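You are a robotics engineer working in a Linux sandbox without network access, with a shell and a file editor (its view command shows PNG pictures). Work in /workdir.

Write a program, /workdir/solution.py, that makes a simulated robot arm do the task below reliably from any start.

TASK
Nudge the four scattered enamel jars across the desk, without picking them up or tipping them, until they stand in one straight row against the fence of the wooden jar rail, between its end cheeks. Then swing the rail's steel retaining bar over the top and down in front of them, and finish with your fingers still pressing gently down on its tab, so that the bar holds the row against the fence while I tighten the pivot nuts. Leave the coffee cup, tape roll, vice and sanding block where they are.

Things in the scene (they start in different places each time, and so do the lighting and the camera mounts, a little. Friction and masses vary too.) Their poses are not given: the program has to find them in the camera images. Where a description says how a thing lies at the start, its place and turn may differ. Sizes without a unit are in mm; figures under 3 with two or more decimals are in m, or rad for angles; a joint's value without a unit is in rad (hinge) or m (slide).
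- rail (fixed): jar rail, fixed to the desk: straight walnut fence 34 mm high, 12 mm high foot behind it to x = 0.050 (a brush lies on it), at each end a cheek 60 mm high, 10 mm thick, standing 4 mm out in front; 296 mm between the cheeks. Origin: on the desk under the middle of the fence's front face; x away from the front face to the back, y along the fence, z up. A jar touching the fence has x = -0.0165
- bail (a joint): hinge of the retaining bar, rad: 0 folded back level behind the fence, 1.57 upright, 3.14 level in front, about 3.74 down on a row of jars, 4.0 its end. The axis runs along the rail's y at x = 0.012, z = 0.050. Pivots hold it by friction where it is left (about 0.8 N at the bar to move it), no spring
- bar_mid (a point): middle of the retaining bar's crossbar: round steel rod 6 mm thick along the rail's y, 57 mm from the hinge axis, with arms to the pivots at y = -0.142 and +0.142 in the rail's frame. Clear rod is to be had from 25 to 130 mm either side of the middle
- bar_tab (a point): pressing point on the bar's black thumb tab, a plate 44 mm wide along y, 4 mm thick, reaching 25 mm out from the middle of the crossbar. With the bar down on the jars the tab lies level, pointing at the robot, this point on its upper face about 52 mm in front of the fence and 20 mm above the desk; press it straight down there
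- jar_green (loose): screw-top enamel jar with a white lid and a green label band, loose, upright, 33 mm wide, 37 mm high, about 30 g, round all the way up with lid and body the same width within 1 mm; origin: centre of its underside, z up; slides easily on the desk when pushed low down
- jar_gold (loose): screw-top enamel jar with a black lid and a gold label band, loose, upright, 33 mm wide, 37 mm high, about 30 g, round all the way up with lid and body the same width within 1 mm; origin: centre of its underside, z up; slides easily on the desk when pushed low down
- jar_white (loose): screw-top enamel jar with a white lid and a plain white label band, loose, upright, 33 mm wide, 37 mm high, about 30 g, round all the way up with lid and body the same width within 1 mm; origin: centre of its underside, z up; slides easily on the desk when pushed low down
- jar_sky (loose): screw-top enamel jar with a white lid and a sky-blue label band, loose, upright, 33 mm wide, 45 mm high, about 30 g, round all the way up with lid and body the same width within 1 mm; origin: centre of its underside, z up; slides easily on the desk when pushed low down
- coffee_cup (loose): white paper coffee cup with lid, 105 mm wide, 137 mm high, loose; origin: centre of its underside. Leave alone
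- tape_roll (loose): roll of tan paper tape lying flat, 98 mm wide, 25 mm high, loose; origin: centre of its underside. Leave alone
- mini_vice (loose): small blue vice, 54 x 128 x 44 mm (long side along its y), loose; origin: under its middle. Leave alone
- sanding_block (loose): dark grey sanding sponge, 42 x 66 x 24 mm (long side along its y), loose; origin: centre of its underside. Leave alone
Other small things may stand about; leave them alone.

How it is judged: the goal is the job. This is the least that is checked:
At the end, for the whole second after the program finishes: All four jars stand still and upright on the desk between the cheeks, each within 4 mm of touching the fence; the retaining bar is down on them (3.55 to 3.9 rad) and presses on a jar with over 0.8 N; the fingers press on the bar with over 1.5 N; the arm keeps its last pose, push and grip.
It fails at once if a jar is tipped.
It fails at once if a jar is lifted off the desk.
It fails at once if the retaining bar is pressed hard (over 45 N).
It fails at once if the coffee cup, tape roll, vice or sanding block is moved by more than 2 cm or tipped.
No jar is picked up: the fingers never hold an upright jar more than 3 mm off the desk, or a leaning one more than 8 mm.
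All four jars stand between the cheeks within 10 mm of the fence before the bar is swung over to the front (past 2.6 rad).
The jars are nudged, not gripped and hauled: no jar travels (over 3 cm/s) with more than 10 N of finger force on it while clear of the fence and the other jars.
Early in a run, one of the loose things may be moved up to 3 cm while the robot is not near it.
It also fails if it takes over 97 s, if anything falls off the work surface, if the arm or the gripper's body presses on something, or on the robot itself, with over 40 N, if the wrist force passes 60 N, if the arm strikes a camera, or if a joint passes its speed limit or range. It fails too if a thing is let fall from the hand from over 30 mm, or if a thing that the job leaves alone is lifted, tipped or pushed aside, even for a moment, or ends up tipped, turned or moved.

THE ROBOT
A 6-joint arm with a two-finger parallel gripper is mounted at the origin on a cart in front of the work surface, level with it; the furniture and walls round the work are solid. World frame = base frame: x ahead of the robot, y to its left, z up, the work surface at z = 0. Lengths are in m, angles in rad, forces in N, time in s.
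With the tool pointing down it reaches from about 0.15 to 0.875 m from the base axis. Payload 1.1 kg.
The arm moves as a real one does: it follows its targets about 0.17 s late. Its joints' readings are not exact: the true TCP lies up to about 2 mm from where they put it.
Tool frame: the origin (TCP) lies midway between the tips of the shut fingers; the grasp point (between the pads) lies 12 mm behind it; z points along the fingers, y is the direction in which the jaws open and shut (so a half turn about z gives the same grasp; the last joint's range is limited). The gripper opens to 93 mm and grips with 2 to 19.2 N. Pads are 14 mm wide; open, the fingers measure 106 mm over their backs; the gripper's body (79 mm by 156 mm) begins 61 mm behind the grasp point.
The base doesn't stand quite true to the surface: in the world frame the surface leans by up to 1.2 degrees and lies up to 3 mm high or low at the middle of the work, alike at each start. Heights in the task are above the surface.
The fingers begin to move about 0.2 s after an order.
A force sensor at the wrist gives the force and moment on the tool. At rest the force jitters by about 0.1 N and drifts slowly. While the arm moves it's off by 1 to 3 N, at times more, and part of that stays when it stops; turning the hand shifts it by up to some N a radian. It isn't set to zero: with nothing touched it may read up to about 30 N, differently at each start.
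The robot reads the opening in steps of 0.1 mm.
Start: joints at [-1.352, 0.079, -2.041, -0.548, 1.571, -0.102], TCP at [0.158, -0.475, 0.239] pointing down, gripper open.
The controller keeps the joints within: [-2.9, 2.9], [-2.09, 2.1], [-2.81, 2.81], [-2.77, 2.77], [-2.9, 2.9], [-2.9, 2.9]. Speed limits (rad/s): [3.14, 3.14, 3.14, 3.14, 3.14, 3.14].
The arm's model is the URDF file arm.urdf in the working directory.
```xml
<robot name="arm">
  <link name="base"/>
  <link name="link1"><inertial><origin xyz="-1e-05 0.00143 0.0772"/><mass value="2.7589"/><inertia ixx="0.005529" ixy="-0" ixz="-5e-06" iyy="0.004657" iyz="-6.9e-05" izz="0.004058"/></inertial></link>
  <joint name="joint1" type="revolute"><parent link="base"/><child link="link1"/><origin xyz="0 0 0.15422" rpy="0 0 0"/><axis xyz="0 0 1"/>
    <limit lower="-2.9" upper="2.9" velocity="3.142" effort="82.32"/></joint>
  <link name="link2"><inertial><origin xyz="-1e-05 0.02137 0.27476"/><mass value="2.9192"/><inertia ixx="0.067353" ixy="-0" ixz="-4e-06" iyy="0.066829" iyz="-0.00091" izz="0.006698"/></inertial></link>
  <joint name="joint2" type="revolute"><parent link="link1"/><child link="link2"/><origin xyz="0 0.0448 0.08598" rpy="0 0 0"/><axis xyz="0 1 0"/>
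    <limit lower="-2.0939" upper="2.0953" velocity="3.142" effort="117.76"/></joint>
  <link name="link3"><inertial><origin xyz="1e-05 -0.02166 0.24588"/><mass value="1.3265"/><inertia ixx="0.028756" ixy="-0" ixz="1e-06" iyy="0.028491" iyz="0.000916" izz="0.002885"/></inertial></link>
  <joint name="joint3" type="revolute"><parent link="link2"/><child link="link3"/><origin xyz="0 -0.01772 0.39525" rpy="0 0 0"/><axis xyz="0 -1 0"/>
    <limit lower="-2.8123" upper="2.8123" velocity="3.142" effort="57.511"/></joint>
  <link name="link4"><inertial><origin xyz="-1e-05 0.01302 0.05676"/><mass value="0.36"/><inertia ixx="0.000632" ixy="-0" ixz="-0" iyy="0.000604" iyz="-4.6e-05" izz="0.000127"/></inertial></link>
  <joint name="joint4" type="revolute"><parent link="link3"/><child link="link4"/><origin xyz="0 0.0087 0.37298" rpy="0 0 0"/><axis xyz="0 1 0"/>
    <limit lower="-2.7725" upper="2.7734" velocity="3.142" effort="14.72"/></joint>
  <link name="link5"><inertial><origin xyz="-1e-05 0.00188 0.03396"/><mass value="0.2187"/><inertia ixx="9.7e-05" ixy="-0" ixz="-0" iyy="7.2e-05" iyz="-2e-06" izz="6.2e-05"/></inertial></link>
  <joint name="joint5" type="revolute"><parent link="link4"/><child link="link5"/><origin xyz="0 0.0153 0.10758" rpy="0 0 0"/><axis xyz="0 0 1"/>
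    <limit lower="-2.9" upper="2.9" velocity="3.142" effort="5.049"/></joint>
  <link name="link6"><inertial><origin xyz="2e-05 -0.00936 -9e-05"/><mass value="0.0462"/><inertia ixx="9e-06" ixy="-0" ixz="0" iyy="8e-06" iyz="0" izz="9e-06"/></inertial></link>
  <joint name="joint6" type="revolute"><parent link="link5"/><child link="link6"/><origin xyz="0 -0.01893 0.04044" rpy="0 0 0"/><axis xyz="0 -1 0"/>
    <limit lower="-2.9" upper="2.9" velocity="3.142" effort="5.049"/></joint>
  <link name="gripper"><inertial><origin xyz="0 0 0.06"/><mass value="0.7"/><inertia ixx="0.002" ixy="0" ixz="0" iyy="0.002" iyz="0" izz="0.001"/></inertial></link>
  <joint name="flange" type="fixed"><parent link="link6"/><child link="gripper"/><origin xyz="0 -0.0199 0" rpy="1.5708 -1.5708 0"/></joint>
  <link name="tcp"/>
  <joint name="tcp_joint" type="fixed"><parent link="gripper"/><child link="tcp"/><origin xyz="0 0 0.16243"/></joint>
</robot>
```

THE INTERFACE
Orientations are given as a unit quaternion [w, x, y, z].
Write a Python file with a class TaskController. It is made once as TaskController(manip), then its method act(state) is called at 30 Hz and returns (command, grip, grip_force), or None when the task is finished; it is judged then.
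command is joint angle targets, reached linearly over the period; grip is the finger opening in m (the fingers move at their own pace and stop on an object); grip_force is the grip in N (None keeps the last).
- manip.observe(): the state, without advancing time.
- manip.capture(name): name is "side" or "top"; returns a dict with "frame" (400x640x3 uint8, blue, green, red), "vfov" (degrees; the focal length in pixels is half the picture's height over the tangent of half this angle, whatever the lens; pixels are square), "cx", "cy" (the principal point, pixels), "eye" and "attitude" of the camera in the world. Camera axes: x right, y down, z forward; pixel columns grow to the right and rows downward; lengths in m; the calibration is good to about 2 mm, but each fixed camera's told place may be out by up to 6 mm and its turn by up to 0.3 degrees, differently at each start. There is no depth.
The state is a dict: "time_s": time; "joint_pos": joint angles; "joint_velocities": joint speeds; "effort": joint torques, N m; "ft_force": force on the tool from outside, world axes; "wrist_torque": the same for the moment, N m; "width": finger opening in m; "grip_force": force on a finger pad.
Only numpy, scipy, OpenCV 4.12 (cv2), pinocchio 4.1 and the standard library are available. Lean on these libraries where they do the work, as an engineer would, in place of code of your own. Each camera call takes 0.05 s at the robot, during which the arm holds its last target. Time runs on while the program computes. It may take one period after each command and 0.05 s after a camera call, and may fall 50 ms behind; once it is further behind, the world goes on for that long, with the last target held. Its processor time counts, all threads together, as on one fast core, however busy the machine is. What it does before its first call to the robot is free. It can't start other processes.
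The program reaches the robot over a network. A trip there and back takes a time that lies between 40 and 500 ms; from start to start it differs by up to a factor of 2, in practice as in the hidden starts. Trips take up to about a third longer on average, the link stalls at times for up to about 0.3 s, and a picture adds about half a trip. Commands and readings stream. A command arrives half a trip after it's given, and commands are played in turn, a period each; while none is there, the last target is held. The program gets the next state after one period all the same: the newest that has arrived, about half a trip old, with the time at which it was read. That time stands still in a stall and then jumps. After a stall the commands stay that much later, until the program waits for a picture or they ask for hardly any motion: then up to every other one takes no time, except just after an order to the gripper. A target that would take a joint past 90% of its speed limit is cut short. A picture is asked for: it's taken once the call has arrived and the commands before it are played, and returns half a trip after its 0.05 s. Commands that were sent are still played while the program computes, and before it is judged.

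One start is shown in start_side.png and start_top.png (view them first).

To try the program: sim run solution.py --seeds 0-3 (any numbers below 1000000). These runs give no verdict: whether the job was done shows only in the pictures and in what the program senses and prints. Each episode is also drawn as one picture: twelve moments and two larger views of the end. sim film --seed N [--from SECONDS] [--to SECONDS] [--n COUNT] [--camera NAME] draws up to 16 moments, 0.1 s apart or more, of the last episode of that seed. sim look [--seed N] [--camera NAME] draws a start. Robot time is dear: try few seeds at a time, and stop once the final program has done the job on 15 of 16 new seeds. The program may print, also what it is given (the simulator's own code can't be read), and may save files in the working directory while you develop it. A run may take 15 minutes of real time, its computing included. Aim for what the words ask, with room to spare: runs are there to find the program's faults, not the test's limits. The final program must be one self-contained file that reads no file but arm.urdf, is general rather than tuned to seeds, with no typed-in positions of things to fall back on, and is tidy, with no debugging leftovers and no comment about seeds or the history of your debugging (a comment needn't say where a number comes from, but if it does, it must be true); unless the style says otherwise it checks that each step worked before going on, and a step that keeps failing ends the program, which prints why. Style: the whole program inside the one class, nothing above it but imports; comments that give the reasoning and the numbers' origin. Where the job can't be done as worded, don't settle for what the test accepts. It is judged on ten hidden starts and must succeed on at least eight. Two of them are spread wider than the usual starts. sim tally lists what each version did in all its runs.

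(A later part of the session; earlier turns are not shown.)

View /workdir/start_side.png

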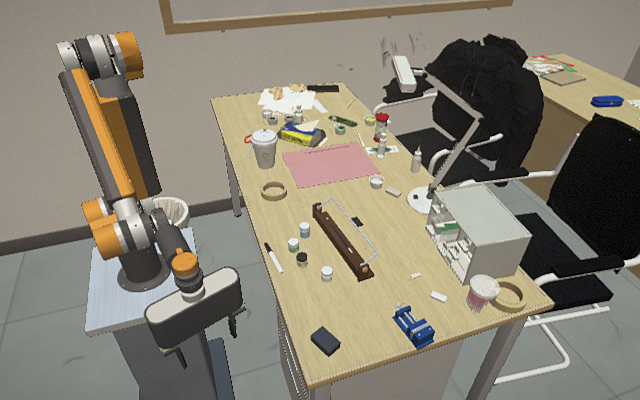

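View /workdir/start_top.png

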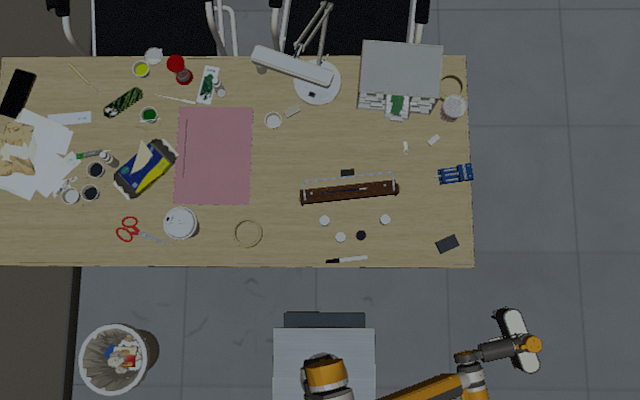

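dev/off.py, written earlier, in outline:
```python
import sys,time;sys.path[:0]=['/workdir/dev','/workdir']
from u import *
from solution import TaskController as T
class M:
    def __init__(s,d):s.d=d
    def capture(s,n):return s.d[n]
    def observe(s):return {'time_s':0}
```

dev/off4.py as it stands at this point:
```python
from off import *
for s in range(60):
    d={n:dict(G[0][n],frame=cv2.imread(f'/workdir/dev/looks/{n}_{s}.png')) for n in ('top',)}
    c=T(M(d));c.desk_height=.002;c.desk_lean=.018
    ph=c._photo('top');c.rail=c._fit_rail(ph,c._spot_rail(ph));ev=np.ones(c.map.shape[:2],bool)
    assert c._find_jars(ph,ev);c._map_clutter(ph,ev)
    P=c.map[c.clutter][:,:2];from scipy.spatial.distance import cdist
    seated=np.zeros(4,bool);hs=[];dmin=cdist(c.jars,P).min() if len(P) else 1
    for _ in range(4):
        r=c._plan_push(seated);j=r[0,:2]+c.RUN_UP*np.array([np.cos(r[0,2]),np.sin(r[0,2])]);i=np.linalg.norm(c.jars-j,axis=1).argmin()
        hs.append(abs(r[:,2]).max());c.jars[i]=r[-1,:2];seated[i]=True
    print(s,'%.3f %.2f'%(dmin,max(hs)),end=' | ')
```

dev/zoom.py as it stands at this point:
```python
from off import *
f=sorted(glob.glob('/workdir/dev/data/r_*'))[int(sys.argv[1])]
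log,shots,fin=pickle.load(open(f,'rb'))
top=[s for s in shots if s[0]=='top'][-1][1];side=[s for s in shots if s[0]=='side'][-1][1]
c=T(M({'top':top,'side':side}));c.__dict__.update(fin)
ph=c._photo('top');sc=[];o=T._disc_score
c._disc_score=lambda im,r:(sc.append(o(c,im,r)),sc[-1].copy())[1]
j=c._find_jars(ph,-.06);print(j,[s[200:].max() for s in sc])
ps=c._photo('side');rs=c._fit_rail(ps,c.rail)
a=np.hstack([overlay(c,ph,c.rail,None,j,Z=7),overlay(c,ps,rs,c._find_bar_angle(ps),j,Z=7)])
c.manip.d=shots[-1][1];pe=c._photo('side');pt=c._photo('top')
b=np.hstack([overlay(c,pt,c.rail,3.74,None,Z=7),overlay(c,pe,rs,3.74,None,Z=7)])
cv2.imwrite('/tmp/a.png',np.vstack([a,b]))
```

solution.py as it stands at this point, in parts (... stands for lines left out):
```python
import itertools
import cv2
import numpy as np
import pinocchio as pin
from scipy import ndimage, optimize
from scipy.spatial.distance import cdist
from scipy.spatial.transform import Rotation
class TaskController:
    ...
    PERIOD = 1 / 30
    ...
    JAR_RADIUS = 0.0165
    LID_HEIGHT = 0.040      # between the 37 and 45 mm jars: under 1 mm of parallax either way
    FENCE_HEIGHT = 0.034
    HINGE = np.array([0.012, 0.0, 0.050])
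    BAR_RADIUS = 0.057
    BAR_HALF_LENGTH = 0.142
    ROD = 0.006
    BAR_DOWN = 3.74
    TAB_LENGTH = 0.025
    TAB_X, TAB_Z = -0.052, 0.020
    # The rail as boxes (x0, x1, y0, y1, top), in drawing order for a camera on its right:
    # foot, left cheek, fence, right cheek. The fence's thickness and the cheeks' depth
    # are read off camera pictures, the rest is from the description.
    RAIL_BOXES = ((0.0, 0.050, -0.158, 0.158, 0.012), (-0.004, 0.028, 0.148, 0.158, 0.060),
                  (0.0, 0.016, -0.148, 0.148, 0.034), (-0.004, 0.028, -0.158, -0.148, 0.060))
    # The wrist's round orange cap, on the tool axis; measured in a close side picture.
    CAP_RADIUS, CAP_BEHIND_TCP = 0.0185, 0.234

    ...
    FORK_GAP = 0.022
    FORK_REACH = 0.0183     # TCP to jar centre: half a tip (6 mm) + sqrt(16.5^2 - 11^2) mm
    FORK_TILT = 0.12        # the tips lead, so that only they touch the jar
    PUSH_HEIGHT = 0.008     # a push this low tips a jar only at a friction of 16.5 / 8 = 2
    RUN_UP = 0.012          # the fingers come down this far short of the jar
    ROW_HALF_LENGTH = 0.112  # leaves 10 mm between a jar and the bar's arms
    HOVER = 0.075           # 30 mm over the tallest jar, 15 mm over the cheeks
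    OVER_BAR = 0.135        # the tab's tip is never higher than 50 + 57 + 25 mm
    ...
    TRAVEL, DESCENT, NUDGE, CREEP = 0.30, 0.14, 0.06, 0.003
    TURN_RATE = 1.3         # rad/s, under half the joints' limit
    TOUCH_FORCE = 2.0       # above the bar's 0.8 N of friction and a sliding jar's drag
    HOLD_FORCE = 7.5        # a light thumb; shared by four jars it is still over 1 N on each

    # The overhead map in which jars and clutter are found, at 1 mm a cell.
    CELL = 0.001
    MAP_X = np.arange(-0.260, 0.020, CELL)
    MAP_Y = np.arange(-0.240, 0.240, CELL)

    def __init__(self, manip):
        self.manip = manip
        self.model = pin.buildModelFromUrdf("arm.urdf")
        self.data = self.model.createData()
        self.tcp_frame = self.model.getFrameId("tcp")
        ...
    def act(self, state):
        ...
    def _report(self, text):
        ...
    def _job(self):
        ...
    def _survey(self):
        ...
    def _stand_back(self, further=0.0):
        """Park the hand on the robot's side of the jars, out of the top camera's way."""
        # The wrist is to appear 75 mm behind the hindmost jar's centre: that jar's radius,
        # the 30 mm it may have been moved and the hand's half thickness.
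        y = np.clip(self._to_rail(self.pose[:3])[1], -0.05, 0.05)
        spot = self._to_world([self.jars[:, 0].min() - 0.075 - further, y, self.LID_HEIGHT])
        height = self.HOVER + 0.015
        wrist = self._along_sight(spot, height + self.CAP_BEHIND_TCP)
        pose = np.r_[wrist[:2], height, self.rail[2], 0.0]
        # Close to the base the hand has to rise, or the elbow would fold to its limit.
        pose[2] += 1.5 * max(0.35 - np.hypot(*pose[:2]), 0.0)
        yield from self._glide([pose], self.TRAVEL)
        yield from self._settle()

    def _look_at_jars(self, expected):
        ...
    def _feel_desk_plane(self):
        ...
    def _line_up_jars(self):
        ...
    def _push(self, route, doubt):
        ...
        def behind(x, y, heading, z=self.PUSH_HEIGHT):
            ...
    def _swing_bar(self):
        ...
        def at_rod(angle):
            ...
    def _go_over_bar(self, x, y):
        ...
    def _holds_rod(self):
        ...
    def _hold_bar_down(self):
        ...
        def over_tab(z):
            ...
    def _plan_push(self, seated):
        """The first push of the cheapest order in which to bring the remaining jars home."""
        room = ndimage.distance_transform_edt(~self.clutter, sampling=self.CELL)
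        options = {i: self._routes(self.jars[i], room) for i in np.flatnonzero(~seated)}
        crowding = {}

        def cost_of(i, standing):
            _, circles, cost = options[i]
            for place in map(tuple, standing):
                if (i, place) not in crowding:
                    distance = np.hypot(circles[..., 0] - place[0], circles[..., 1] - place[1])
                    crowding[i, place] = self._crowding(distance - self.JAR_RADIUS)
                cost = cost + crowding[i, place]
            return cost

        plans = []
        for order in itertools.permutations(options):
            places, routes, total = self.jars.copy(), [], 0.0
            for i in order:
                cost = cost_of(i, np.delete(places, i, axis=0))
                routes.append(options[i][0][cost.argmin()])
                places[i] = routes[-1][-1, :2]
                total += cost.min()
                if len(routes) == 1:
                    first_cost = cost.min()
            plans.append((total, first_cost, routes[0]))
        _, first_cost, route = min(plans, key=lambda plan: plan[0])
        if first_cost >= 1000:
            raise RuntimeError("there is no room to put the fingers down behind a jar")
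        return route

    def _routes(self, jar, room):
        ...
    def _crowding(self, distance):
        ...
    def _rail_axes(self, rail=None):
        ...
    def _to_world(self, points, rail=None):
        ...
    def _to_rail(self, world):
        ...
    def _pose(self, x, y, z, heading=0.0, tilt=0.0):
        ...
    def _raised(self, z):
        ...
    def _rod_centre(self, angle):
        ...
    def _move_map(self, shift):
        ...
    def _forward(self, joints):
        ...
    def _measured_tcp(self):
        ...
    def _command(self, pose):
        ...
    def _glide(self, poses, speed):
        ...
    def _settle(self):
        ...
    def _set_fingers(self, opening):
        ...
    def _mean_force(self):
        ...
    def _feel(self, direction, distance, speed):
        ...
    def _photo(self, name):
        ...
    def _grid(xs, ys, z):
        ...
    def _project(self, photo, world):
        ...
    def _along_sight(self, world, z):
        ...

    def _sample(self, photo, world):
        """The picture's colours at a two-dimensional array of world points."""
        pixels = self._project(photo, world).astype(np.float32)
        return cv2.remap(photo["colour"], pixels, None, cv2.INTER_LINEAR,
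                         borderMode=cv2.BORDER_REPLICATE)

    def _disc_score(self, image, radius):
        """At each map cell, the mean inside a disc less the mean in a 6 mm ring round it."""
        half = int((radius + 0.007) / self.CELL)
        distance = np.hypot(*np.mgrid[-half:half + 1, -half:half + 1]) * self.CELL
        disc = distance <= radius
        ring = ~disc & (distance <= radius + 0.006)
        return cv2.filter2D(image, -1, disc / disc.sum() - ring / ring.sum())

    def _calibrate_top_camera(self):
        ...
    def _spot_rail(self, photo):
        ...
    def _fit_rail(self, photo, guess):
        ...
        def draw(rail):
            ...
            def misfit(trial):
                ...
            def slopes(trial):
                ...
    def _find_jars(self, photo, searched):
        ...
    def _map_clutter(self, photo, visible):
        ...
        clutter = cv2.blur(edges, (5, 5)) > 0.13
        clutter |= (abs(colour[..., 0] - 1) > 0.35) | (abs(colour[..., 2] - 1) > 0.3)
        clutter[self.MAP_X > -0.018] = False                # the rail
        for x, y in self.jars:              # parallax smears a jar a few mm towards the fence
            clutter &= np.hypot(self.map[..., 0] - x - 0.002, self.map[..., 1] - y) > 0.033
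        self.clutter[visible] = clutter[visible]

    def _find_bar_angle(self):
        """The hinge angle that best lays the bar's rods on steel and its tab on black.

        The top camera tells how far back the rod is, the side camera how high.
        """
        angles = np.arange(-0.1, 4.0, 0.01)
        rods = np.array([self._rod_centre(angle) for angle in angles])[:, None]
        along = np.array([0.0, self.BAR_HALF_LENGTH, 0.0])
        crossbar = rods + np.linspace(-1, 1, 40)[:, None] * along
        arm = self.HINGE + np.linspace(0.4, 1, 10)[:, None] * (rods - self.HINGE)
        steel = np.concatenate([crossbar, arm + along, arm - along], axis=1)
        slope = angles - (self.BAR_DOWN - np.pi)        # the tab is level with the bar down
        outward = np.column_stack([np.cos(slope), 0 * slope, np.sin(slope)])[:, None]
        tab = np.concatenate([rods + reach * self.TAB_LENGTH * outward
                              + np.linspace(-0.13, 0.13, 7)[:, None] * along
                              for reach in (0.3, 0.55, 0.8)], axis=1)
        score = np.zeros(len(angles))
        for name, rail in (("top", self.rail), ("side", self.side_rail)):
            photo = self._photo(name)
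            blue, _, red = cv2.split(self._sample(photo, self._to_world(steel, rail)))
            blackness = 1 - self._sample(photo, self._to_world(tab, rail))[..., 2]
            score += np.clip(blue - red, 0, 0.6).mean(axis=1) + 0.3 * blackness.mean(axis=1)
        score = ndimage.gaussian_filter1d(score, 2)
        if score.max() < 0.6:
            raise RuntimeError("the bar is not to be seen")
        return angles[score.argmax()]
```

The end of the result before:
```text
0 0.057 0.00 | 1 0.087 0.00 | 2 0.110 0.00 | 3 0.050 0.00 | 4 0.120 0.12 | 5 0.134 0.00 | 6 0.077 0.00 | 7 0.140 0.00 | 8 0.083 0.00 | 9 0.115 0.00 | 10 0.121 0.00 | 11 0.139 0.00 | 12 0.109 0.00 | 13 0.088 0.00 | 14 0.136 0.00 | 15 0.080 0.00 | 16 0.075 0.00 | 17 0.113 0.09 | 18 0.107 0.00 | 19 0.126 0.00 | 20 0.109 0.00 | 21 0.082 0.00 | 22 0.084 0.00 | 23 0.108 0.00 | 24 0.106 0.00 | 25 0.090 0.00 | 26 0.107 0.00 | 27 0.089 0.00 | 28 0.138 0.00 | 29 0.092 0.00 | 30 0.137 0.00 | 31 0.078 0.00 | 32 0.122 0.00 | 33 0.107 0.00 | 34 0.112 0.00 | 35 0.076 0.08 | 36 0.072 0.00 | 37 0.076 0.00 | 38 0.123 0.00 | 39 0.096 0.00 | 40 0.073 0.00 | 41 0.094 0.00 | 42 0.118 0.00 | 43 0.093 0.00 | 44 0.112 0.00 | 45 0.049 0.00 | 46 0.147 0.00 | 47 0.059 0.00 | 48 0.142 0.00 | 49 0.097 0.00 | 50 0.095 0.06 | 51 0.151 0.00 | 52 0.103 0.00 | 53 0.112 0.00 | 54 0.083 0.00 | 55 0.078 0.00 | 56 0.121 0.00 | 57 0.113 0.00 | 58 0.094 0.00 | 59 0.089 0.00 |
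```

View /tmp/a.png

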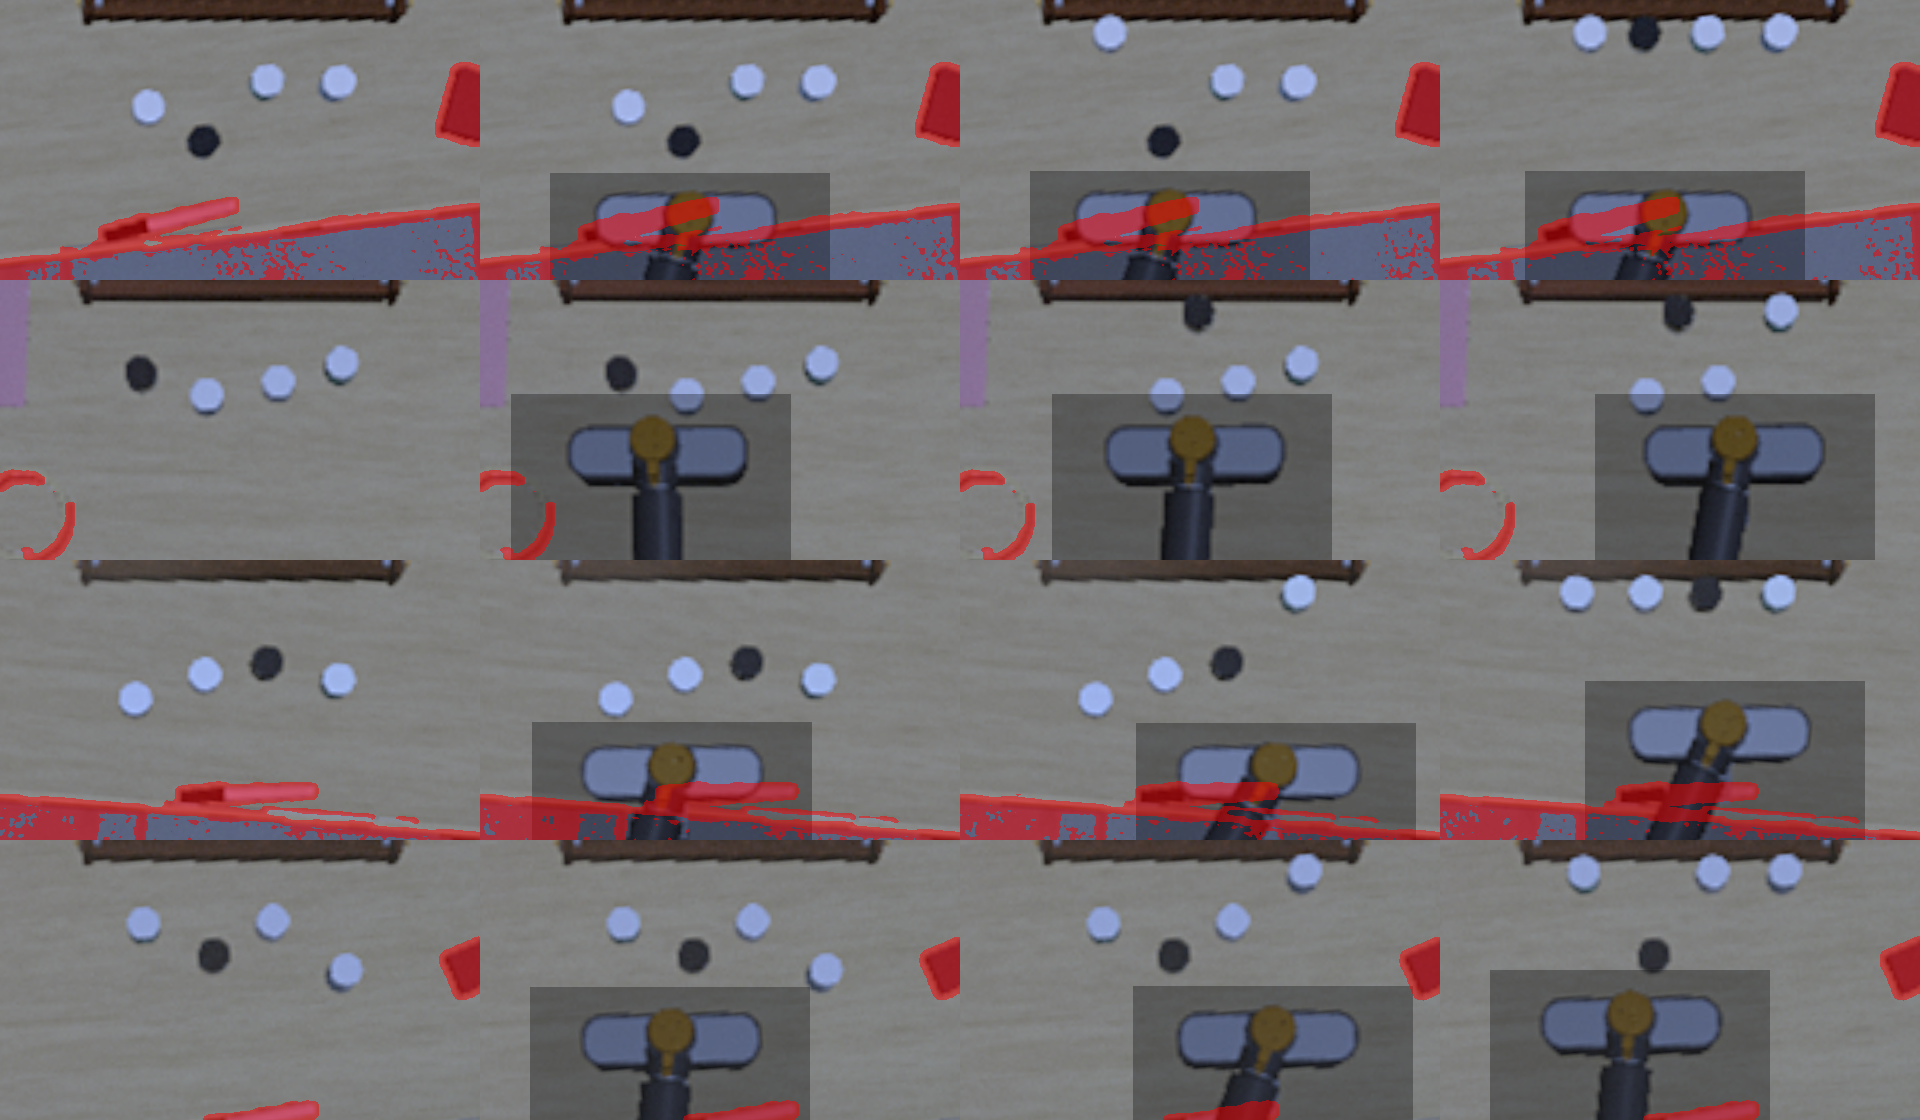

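```bash
cd /workdir; python3 - <<'E'
s=open('solution.py').read()
def rep(a,b):
    global s
    assert s.count(a)==1,(s.count(a),a); s=s.replace(a,b)
rep("    TAB_X, TAB_Z = -0.052, 0.020\n","    TAB_X, TAB_Z = -0.052, 0.020\n    TAPE_RADIUS = 0.049\n")
rep("np.arange(-0.260, 0.020, CELL)","np.arange(-0.280, 0.020, CELL)")
rep("np.arange(-0.240, 0.240, CELL)","np.arange(-0.290, 0.290, CELL)")
rep("~self.clutter","~self._keep_out()")
rep("ring / ring.sum())","ring / ring.sum(),\n                            borderType=cv2.BORDER_CONSTANT)")
rep("""        # The wrist is to appear 75 mm behind the hindmost jar's centre: that jar's radius,
        # the 30 mm it may have been moved and the hand's half thickness.""",
"""        # The wrist is to appear 85 mm behind the hindmost jar's centre: that jar's radius,
        # the 30 mm it may have been moved, the hand's half thickness and 10 mm to spare.""")
rep("- 0.075 - further","- 0.085 - further")
rep("    def _find_bar_angle",'''    def _keep_out(self):
        """The clutter, with the tape roll filled in, as the light leaves gaps in its outline."""
        cells = self.clutter.astype(np.float32)
        ring = -self._disc_score(cells, self.TAPE_RADIUS - 0.005)
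        if ring.max() > 0.35:
            row, column = np.unravel_index(ring.argmax(), ring.shape)
            radius = round((self.TAPE_RADIUS + 0.005) / self.CELL)
            cv2.circle(cells, (int(column), int(row)), radius, 1, -1)
        return cells > 0

    def _find_bar_angle''')
open('solution.py','w').write(s)
E
cat > dev/off6.py <<'E'
from off import *
ims=[];o=T._disc_score
for s in range(60):
    d={n:dict(G[0][n],frame=cv2.imread(f'/workdir/dev/looks/{n}_{s}.png')) for n in ('top',)}
    c=T(M(d));c.desk_height=.002;c.desk_lean=.018
    ph=c._photo('top');c.rail=c._fit_rail(ph,c._spot_rail(ph));ev=np.ones(c.map.shape[:2],bool)
    assert c._find_jars(ph,ev);c._map_clutter(ph,ev)
    sc=[];c._disc_score=lambda im,r:(sc.append(o(c,im,r)),sc[-1].copy())[1]
    cl=c._keep_out();r=-sc[0];i=np.unravel_index(r.argmax(),r.shape);m=r.max();cv2.circle(r,(int(i[1]),int(i[0])),60,0,-1)
    print(s,'%.2f/%.2f'%(m,r.max()),c.map[i][:2],end=' | ')
    im=np.clip(c._sample(ph,c._to_world(c._grid(c.MAP_X,c.MAP_Y,.012)))*128,0,255).astype(np.uint8)
    im[cl]=im[cl]*.75+np.array([0,0,60],np.uint8);ims.append(cv2.resize(im[::-1,::-1],None,fx=.5,fy=.5,interpolation=cv2.INTER_AREA))
cv2.imwrite('/tmp/a.png',np.vstack([np.hstack(ims[i*6:i*6+6]) for i in range(10)]))
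E
OMP_NUM_THREADS=1 python3 dev/off6.py; python3 dev/off4.py
```

View /tmp/a.png

```text
0 0.28/0.28 [-0.266  0.122] | 1 0.27/0.25 [-0.278  0.078] | 2 0.29/0.27 [-0.223  0.236] | 3 0.30/0.27 [-0.162  0.232] | 4 0.38/0.25 [-0.218  0.207] | 5 0.30/0.24 [-0.199 -0.242] | 6 0.29/0.24 [-0.199  0.222] | 7 0.26/0.24 [-0.222 -0.201] | 8 0.29/0.29 [-0.174  0.243] | 9 0.25/0.24 [-0.127 -0.25 ] | 10 0.23/0.22 [-0.229 -0.081] | 11 0.25/0.23 [-0.214 -0.239] | 12 0.37/0.29 [-0.182  0.2  ] | 13 0.37/0.27 [-0.158  0.238] | 14 0.30/0.17 [-0.205  0.233] | 15 0.30/0.28 [-0.18   0.289] | 16 0.30/0.28 [-0.172 -0.169] | 17 0.21/0.20 [-0.226 -0.147] | 18 0.31/0.28 [-0.231  0.167] | 19 0.27/0.26 [-0.228  0.243] | 20 0.24/0.24 [-0.223  0.047] | 21 0.29/0.27 [-0.265  0.06 ] | 22 0.36/0.26 [-0.204 -0.233] | 23 0.33/0.24 [-0.226  0.237] | 24 0.23/0.22 [-0.228 -0.045] | 25 0.26/0.25 [-0.211  0.239] | 26 0.25/0.19 [-0.11  -0.224] | 27 0.34/0.30 [-0.169  0.225] | 28 0.23/0.23 [-0.244  0.259] | 29 0.30/0.29 [-0.209  0.156] | 30 0.31/0.20 [-0.213  0.21 ] | 31 0.32/0.28 [-0.196 -0.246] | 32 0.28/0.24 [-0.231  0.136] | 33 0.30/0.25 [-0.225  0.223] | 34 0.30/0.23 [-0.08  -0.225] | 35 0.31/0.29 [-0.146  0.202] | 36 0.24/0.24 [-0.201 -0.044] | 37 0.44/0.31 [-0.161  0.209] | 38 0.43/0.19 [-0.204  0.223] | 39 0.30/0.28 [-0.228  0.09 ] | 40 0.30/0.27 [-0.164 -0.244] | 41 0.32/0.31 [-0.266  0.053] | 42 0.23/0.20 [-0.231 -0.023] | 43 0.32/0.31 [-0.209  0.174] | 44 0.33/0.29 [-0.165  0.219] | 45 0.30/0.28 [-0.136  0.169] | 46 0.29/0.20 [-0.174  0.289] | 47 0.27/0.24 [-0.179 -0.2  ] | 48 0.28/0.24 [-0.203  0.271] | 49 0.29/0.26 [-0.214 -0.187] | 50 0.33/0.32 [-0.18   0.193] | 51 0.19/0.17 [-0.231  0.014] | 52 0.31/0.28 [-0.222  0.184] | 53 0.32/0.27 [-0.176  0.233] | 54 0.30/0.29 [-0.183  0.233] | 55 0.42/0.31 [-0.163  0.214] | 56 0.27/0.21 [-0.23   0.128] | 57 0.32/0.27 [-0.173  0.247] | 58 0.21/0.20 [-0.228 -0.115] | 59 0.25/0.24 [-0.189 -0.066] | 0 0.057 0.00 | 1 0.087 0.00 | 2 0.110 0.00 | 3 0.050 0.00 |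 4 0.120 0.12 | 5 0.134 0.00 | 6 0.077 0.00 | 7 0.140 0.00 | 8 0.083 0.00 | 9 0.115 0.00 | 10 0.121 0.00 | 11 0.139 0.00 | 12 0.109 0.00 | 13 0.088 0.00 | 14 0.136 0.00 | 15 0.080 0.00 | 16 0.075 0.00 | 17 0.113 0.09 | 18 0.107 0.00 | 19 0.126 0.00 | 20 0.109 0.00 | 21 0.082 0.00 | 22 0.084 0.00 | 23 0.108 0.00 | 24 0.106 0.00 | 25 0.090 0.00 | 26 0.107 0.00 | 27 0.089 0.00 | 28 0.138 0.00 | 29 0.092 0.00 | 30 0.137 0.00 | 31 0.078 0.00 | 32 0.122 0.00 | 33 0.107 0.00 | 34 0.112 0.00 | 35 0.076 0.08 | 36 0.072 0.00 | 37 0.076 0.00 | 38 0.123 0.00 | 39 0.096 0.00 | 40 0.073 0.00 | 41 0.094 0.00 | 42 0.118 0.00 | 43 0.093 0.00 | 44 0.112 0.00 | 45 0.049 0.00 | 46 0.142 0.00 | 47 0.059 0.00 | 48 0.142 0.00 | 49 0.097 0.00 | 50 0.095 0.06 | 51 0.151 0.00 | 52 0.103 0.00 | 53 0.112 0.00 | 54 0.083 0.00 | 55 0.078 0.00 | 56 0.121 0.00 | 57 0.113 0.00 | 58 0.094 0.00 | 59 0.089 0.00 |
```

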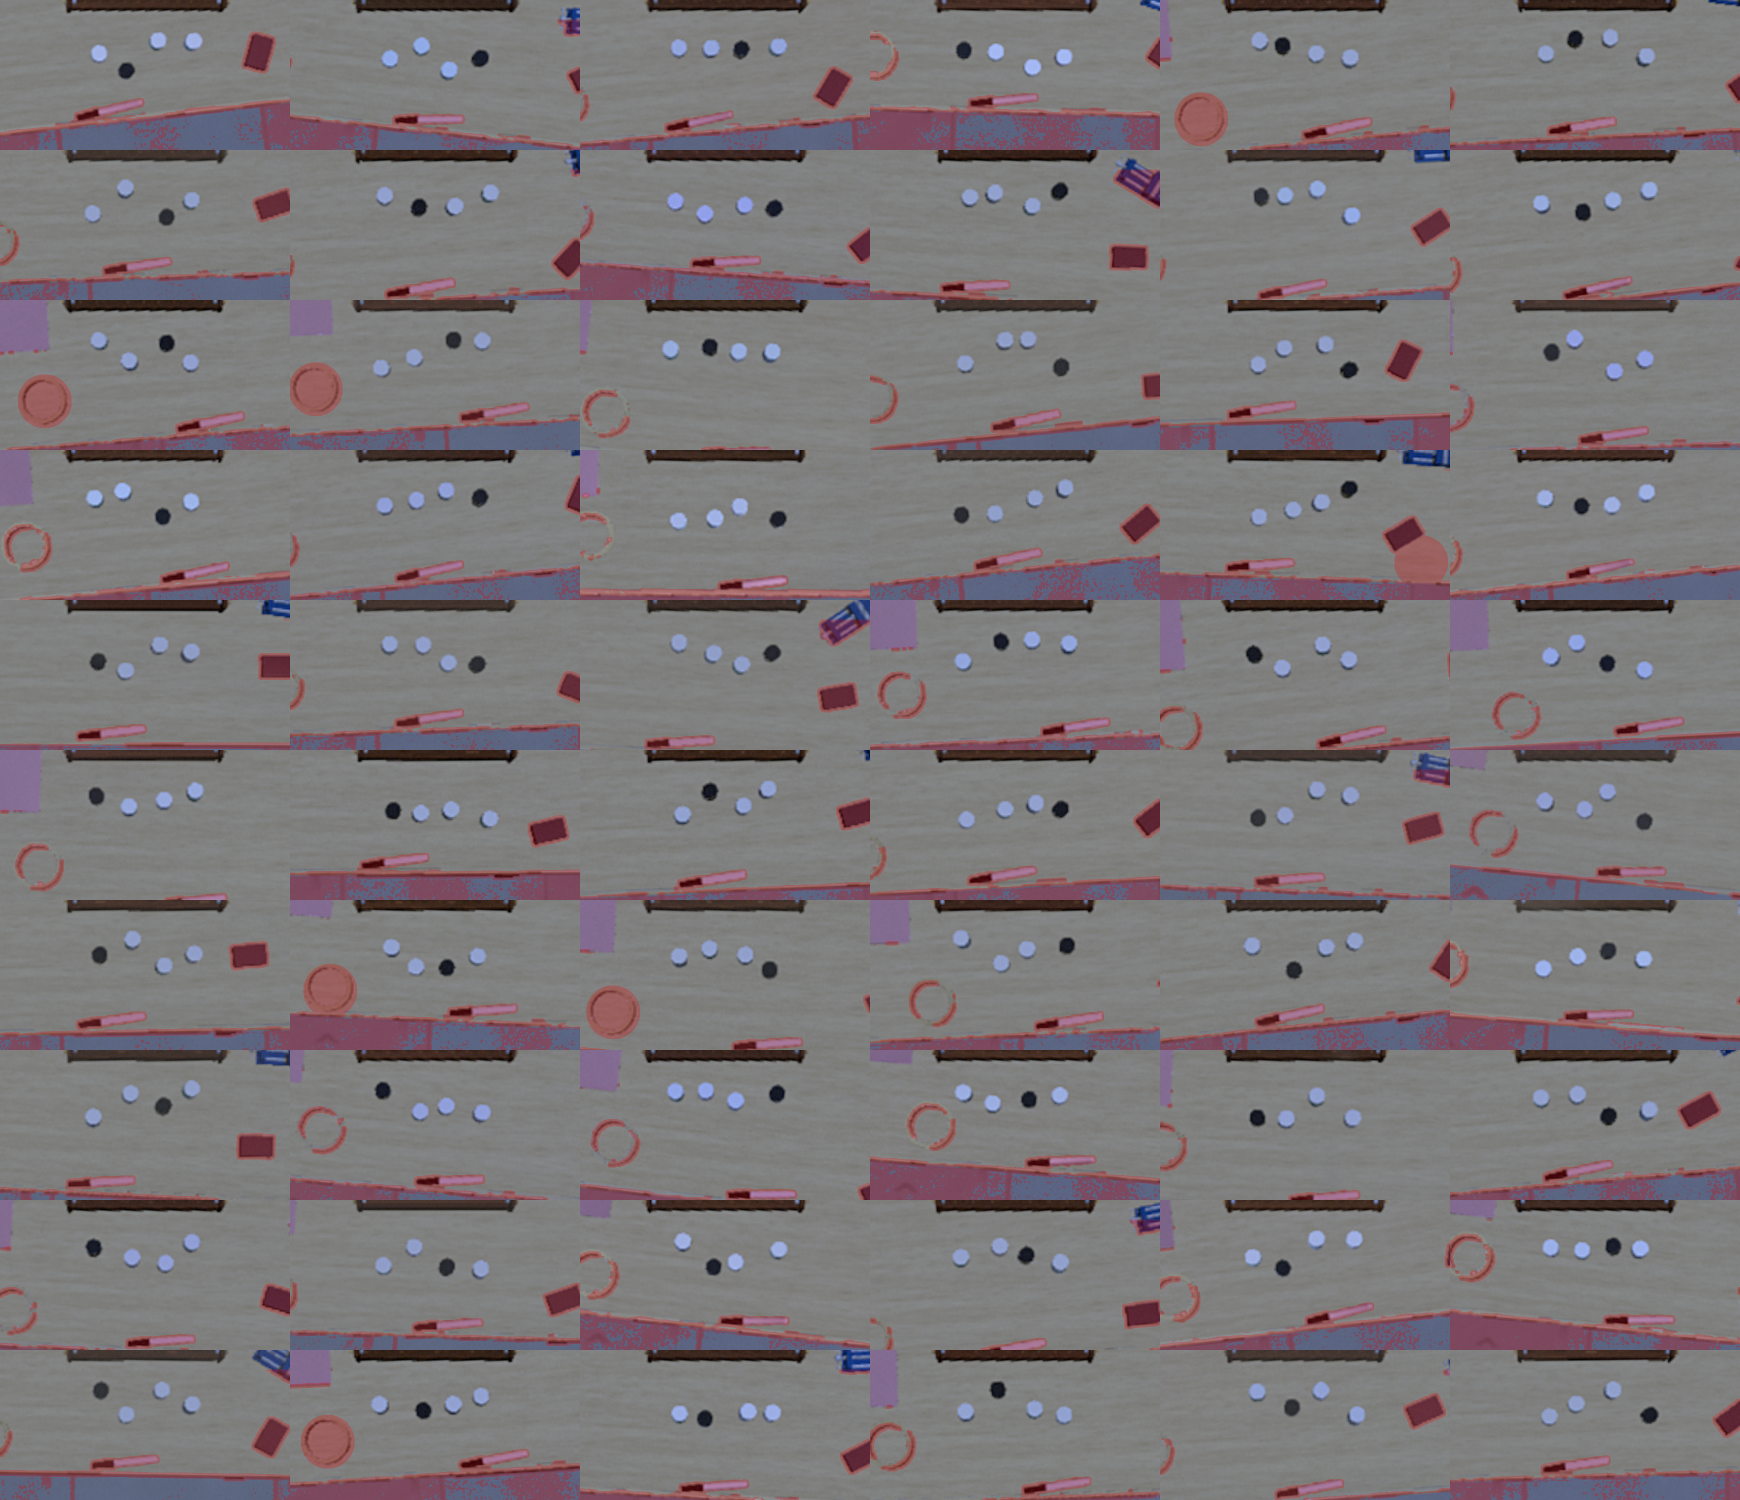

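```bash
cd /workdir; python3 - <<'E'
s=open('solution.py').read()
def rep(a,b):
    global s
    assert s.count(a)==1,(s.count(a),a); s=s.replace(a,b)
rep("def _disc_score(self, image, radius):","def _disc_score(self, image, radius, gap=0.0):")
rep("half = int((radius + 0.007) / self.CELL)","half = int((radius + gap + 0.007) / self.CELL)")
rep("ring = ~disc & (distance <= radius + 0.006)","ring = (distance > radius + gap) & (distance <= radius + gap + 0.006)")
rep("self._disc_score(cells, self.TAPE_RADIUS - 0.005)","self._disc_score(cells, self.TAPE_RADIUS - 0.016, gap=0.009)")
rep("ring.max() > 0.35","ring.max() > 0.45")
open('solution.py','w').write(s)
E
sed -i 's/lambda im,r:(sc.append(o(c,im,r))/lambda im,r,gap=0:(sc.append(o(c,im,r,gap))/' dev/off6.py; OMP_NUM_THREADS=1 python3 dev/off6.py
```

View /tmp/a.png

```text
0 0.39/0.36 [-0.151 -0.204] | 1 0.37/0.32 [-0.275  0.08 ] | 2 0.41/0.35 [-0.177 -0.266] | 3 0.43/0.42 [-0.094  0.283] | 4 0.73/0.33 [-0.217  0.205] | 5 0.34/0.32 [-0.202 -0.249] | 6 0.38/0.33 [-0.202  0.226] | 7 0.34/0.27 [-0.224 -0.208] | 8 0.40/0.39 [-0.208 -0.228] | 9 0.32/0.26 [-0.231  0.177] | 10 0.29/0.27 [-0.233 -0.077] | 11 0.32/0.30 [-0.216 -0.243] | 12 0.79/0.41 [-0.183  0.199] | 13 0.74/0.38 [-0.16   0.237] | 14 0.69/0.20 [-0.207  0.235] | 15 0.47/0.36 [-0.18   0.281] | 16 0.37/0.36 [-0.174 -0.179] | 17 0.37/0.26 [-0.195  0.289] | 18 0.78/0.35 [-0.175  0.233] | 19 0.33/0.31 [-0.197 -0.092] | 20 0.33/0.32 [-0.227 -0.16 ] | 21 0.38/0.36 [-0.262  0.063] | 22 0.40/0.35 [-0.209 -0.213] | 23 0.42/0.31 [-0.228  0.24 ] | 24 0.30/0.28 [-0.23  -0.038] | 25 0.32/0.31 [-0.193 -0.225] | 26 0.28/0.26 [-0.113 -0.225] | 27 0.77/0.39 [-0.17   0.224] | 28 0.54/0.30 [-0.237  0.251] | 29 0.72/0.40 [-0.211  0.156] | 30 0.73/0.23 [-0.214  0.209] | 31 0.49/0.37 [-0.194 -0.239] | 32 0.33/0.32 [-0.233  0.131] | 33 0.39/0.35 [-0.23   0.228] | 34 0.44/0.29 [-0.076 -0.24 ] | 35 0.67/0.38 [-0.147  0.201] | 36 0.31/0.30 [-0.204 -0.038] | 37 0.76/0.42 [-0.159  0.208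] | 38 0.84/0.26 [-0.205  0.223] | 39 0.69/0.40 [-0.187  0.163] | 40 0.37/0.34 [-0.166 -0.252] | 41 0.42/0.41 [-0.263  0.056] | 42 0.28/0.27 [-0.234 -0.014] | 43 0.73/0.41 [-0.141  0.226] | 44 0.72/0.40 [-0.166  0.22 ] | 45 0.72/0.39 [-0.134  0.166] | 46 0.43/0.27 [-0.174  0.283] | 47 0.31/0.27 [-0.216  0.134] | 48 0.47/0.31 [-0.202  0.263] | 49 0.36/0.32 [-0.217 -0.199] | 50 0.55/0.46 [-0.131  0.262] | 51 0.25/0.24 [-0.233  0.005] | 52 0.47/0.43 [-0.179  0.26 ] | 53 0.66/0.44 [-0.095  0.247] | 54 0.38/0.38 [-0.186  0.238] | 55 0.79/0.43 [-0.163  0.213] | 56 0.34/0.28 [-0.233  0.121] | 57 0.78/0.33 [-0.173  0.245] | 58 0.27/0.25 [-0.217 -0.011] | 59 0.32/0.30 [-0.193 -0.065] |
```

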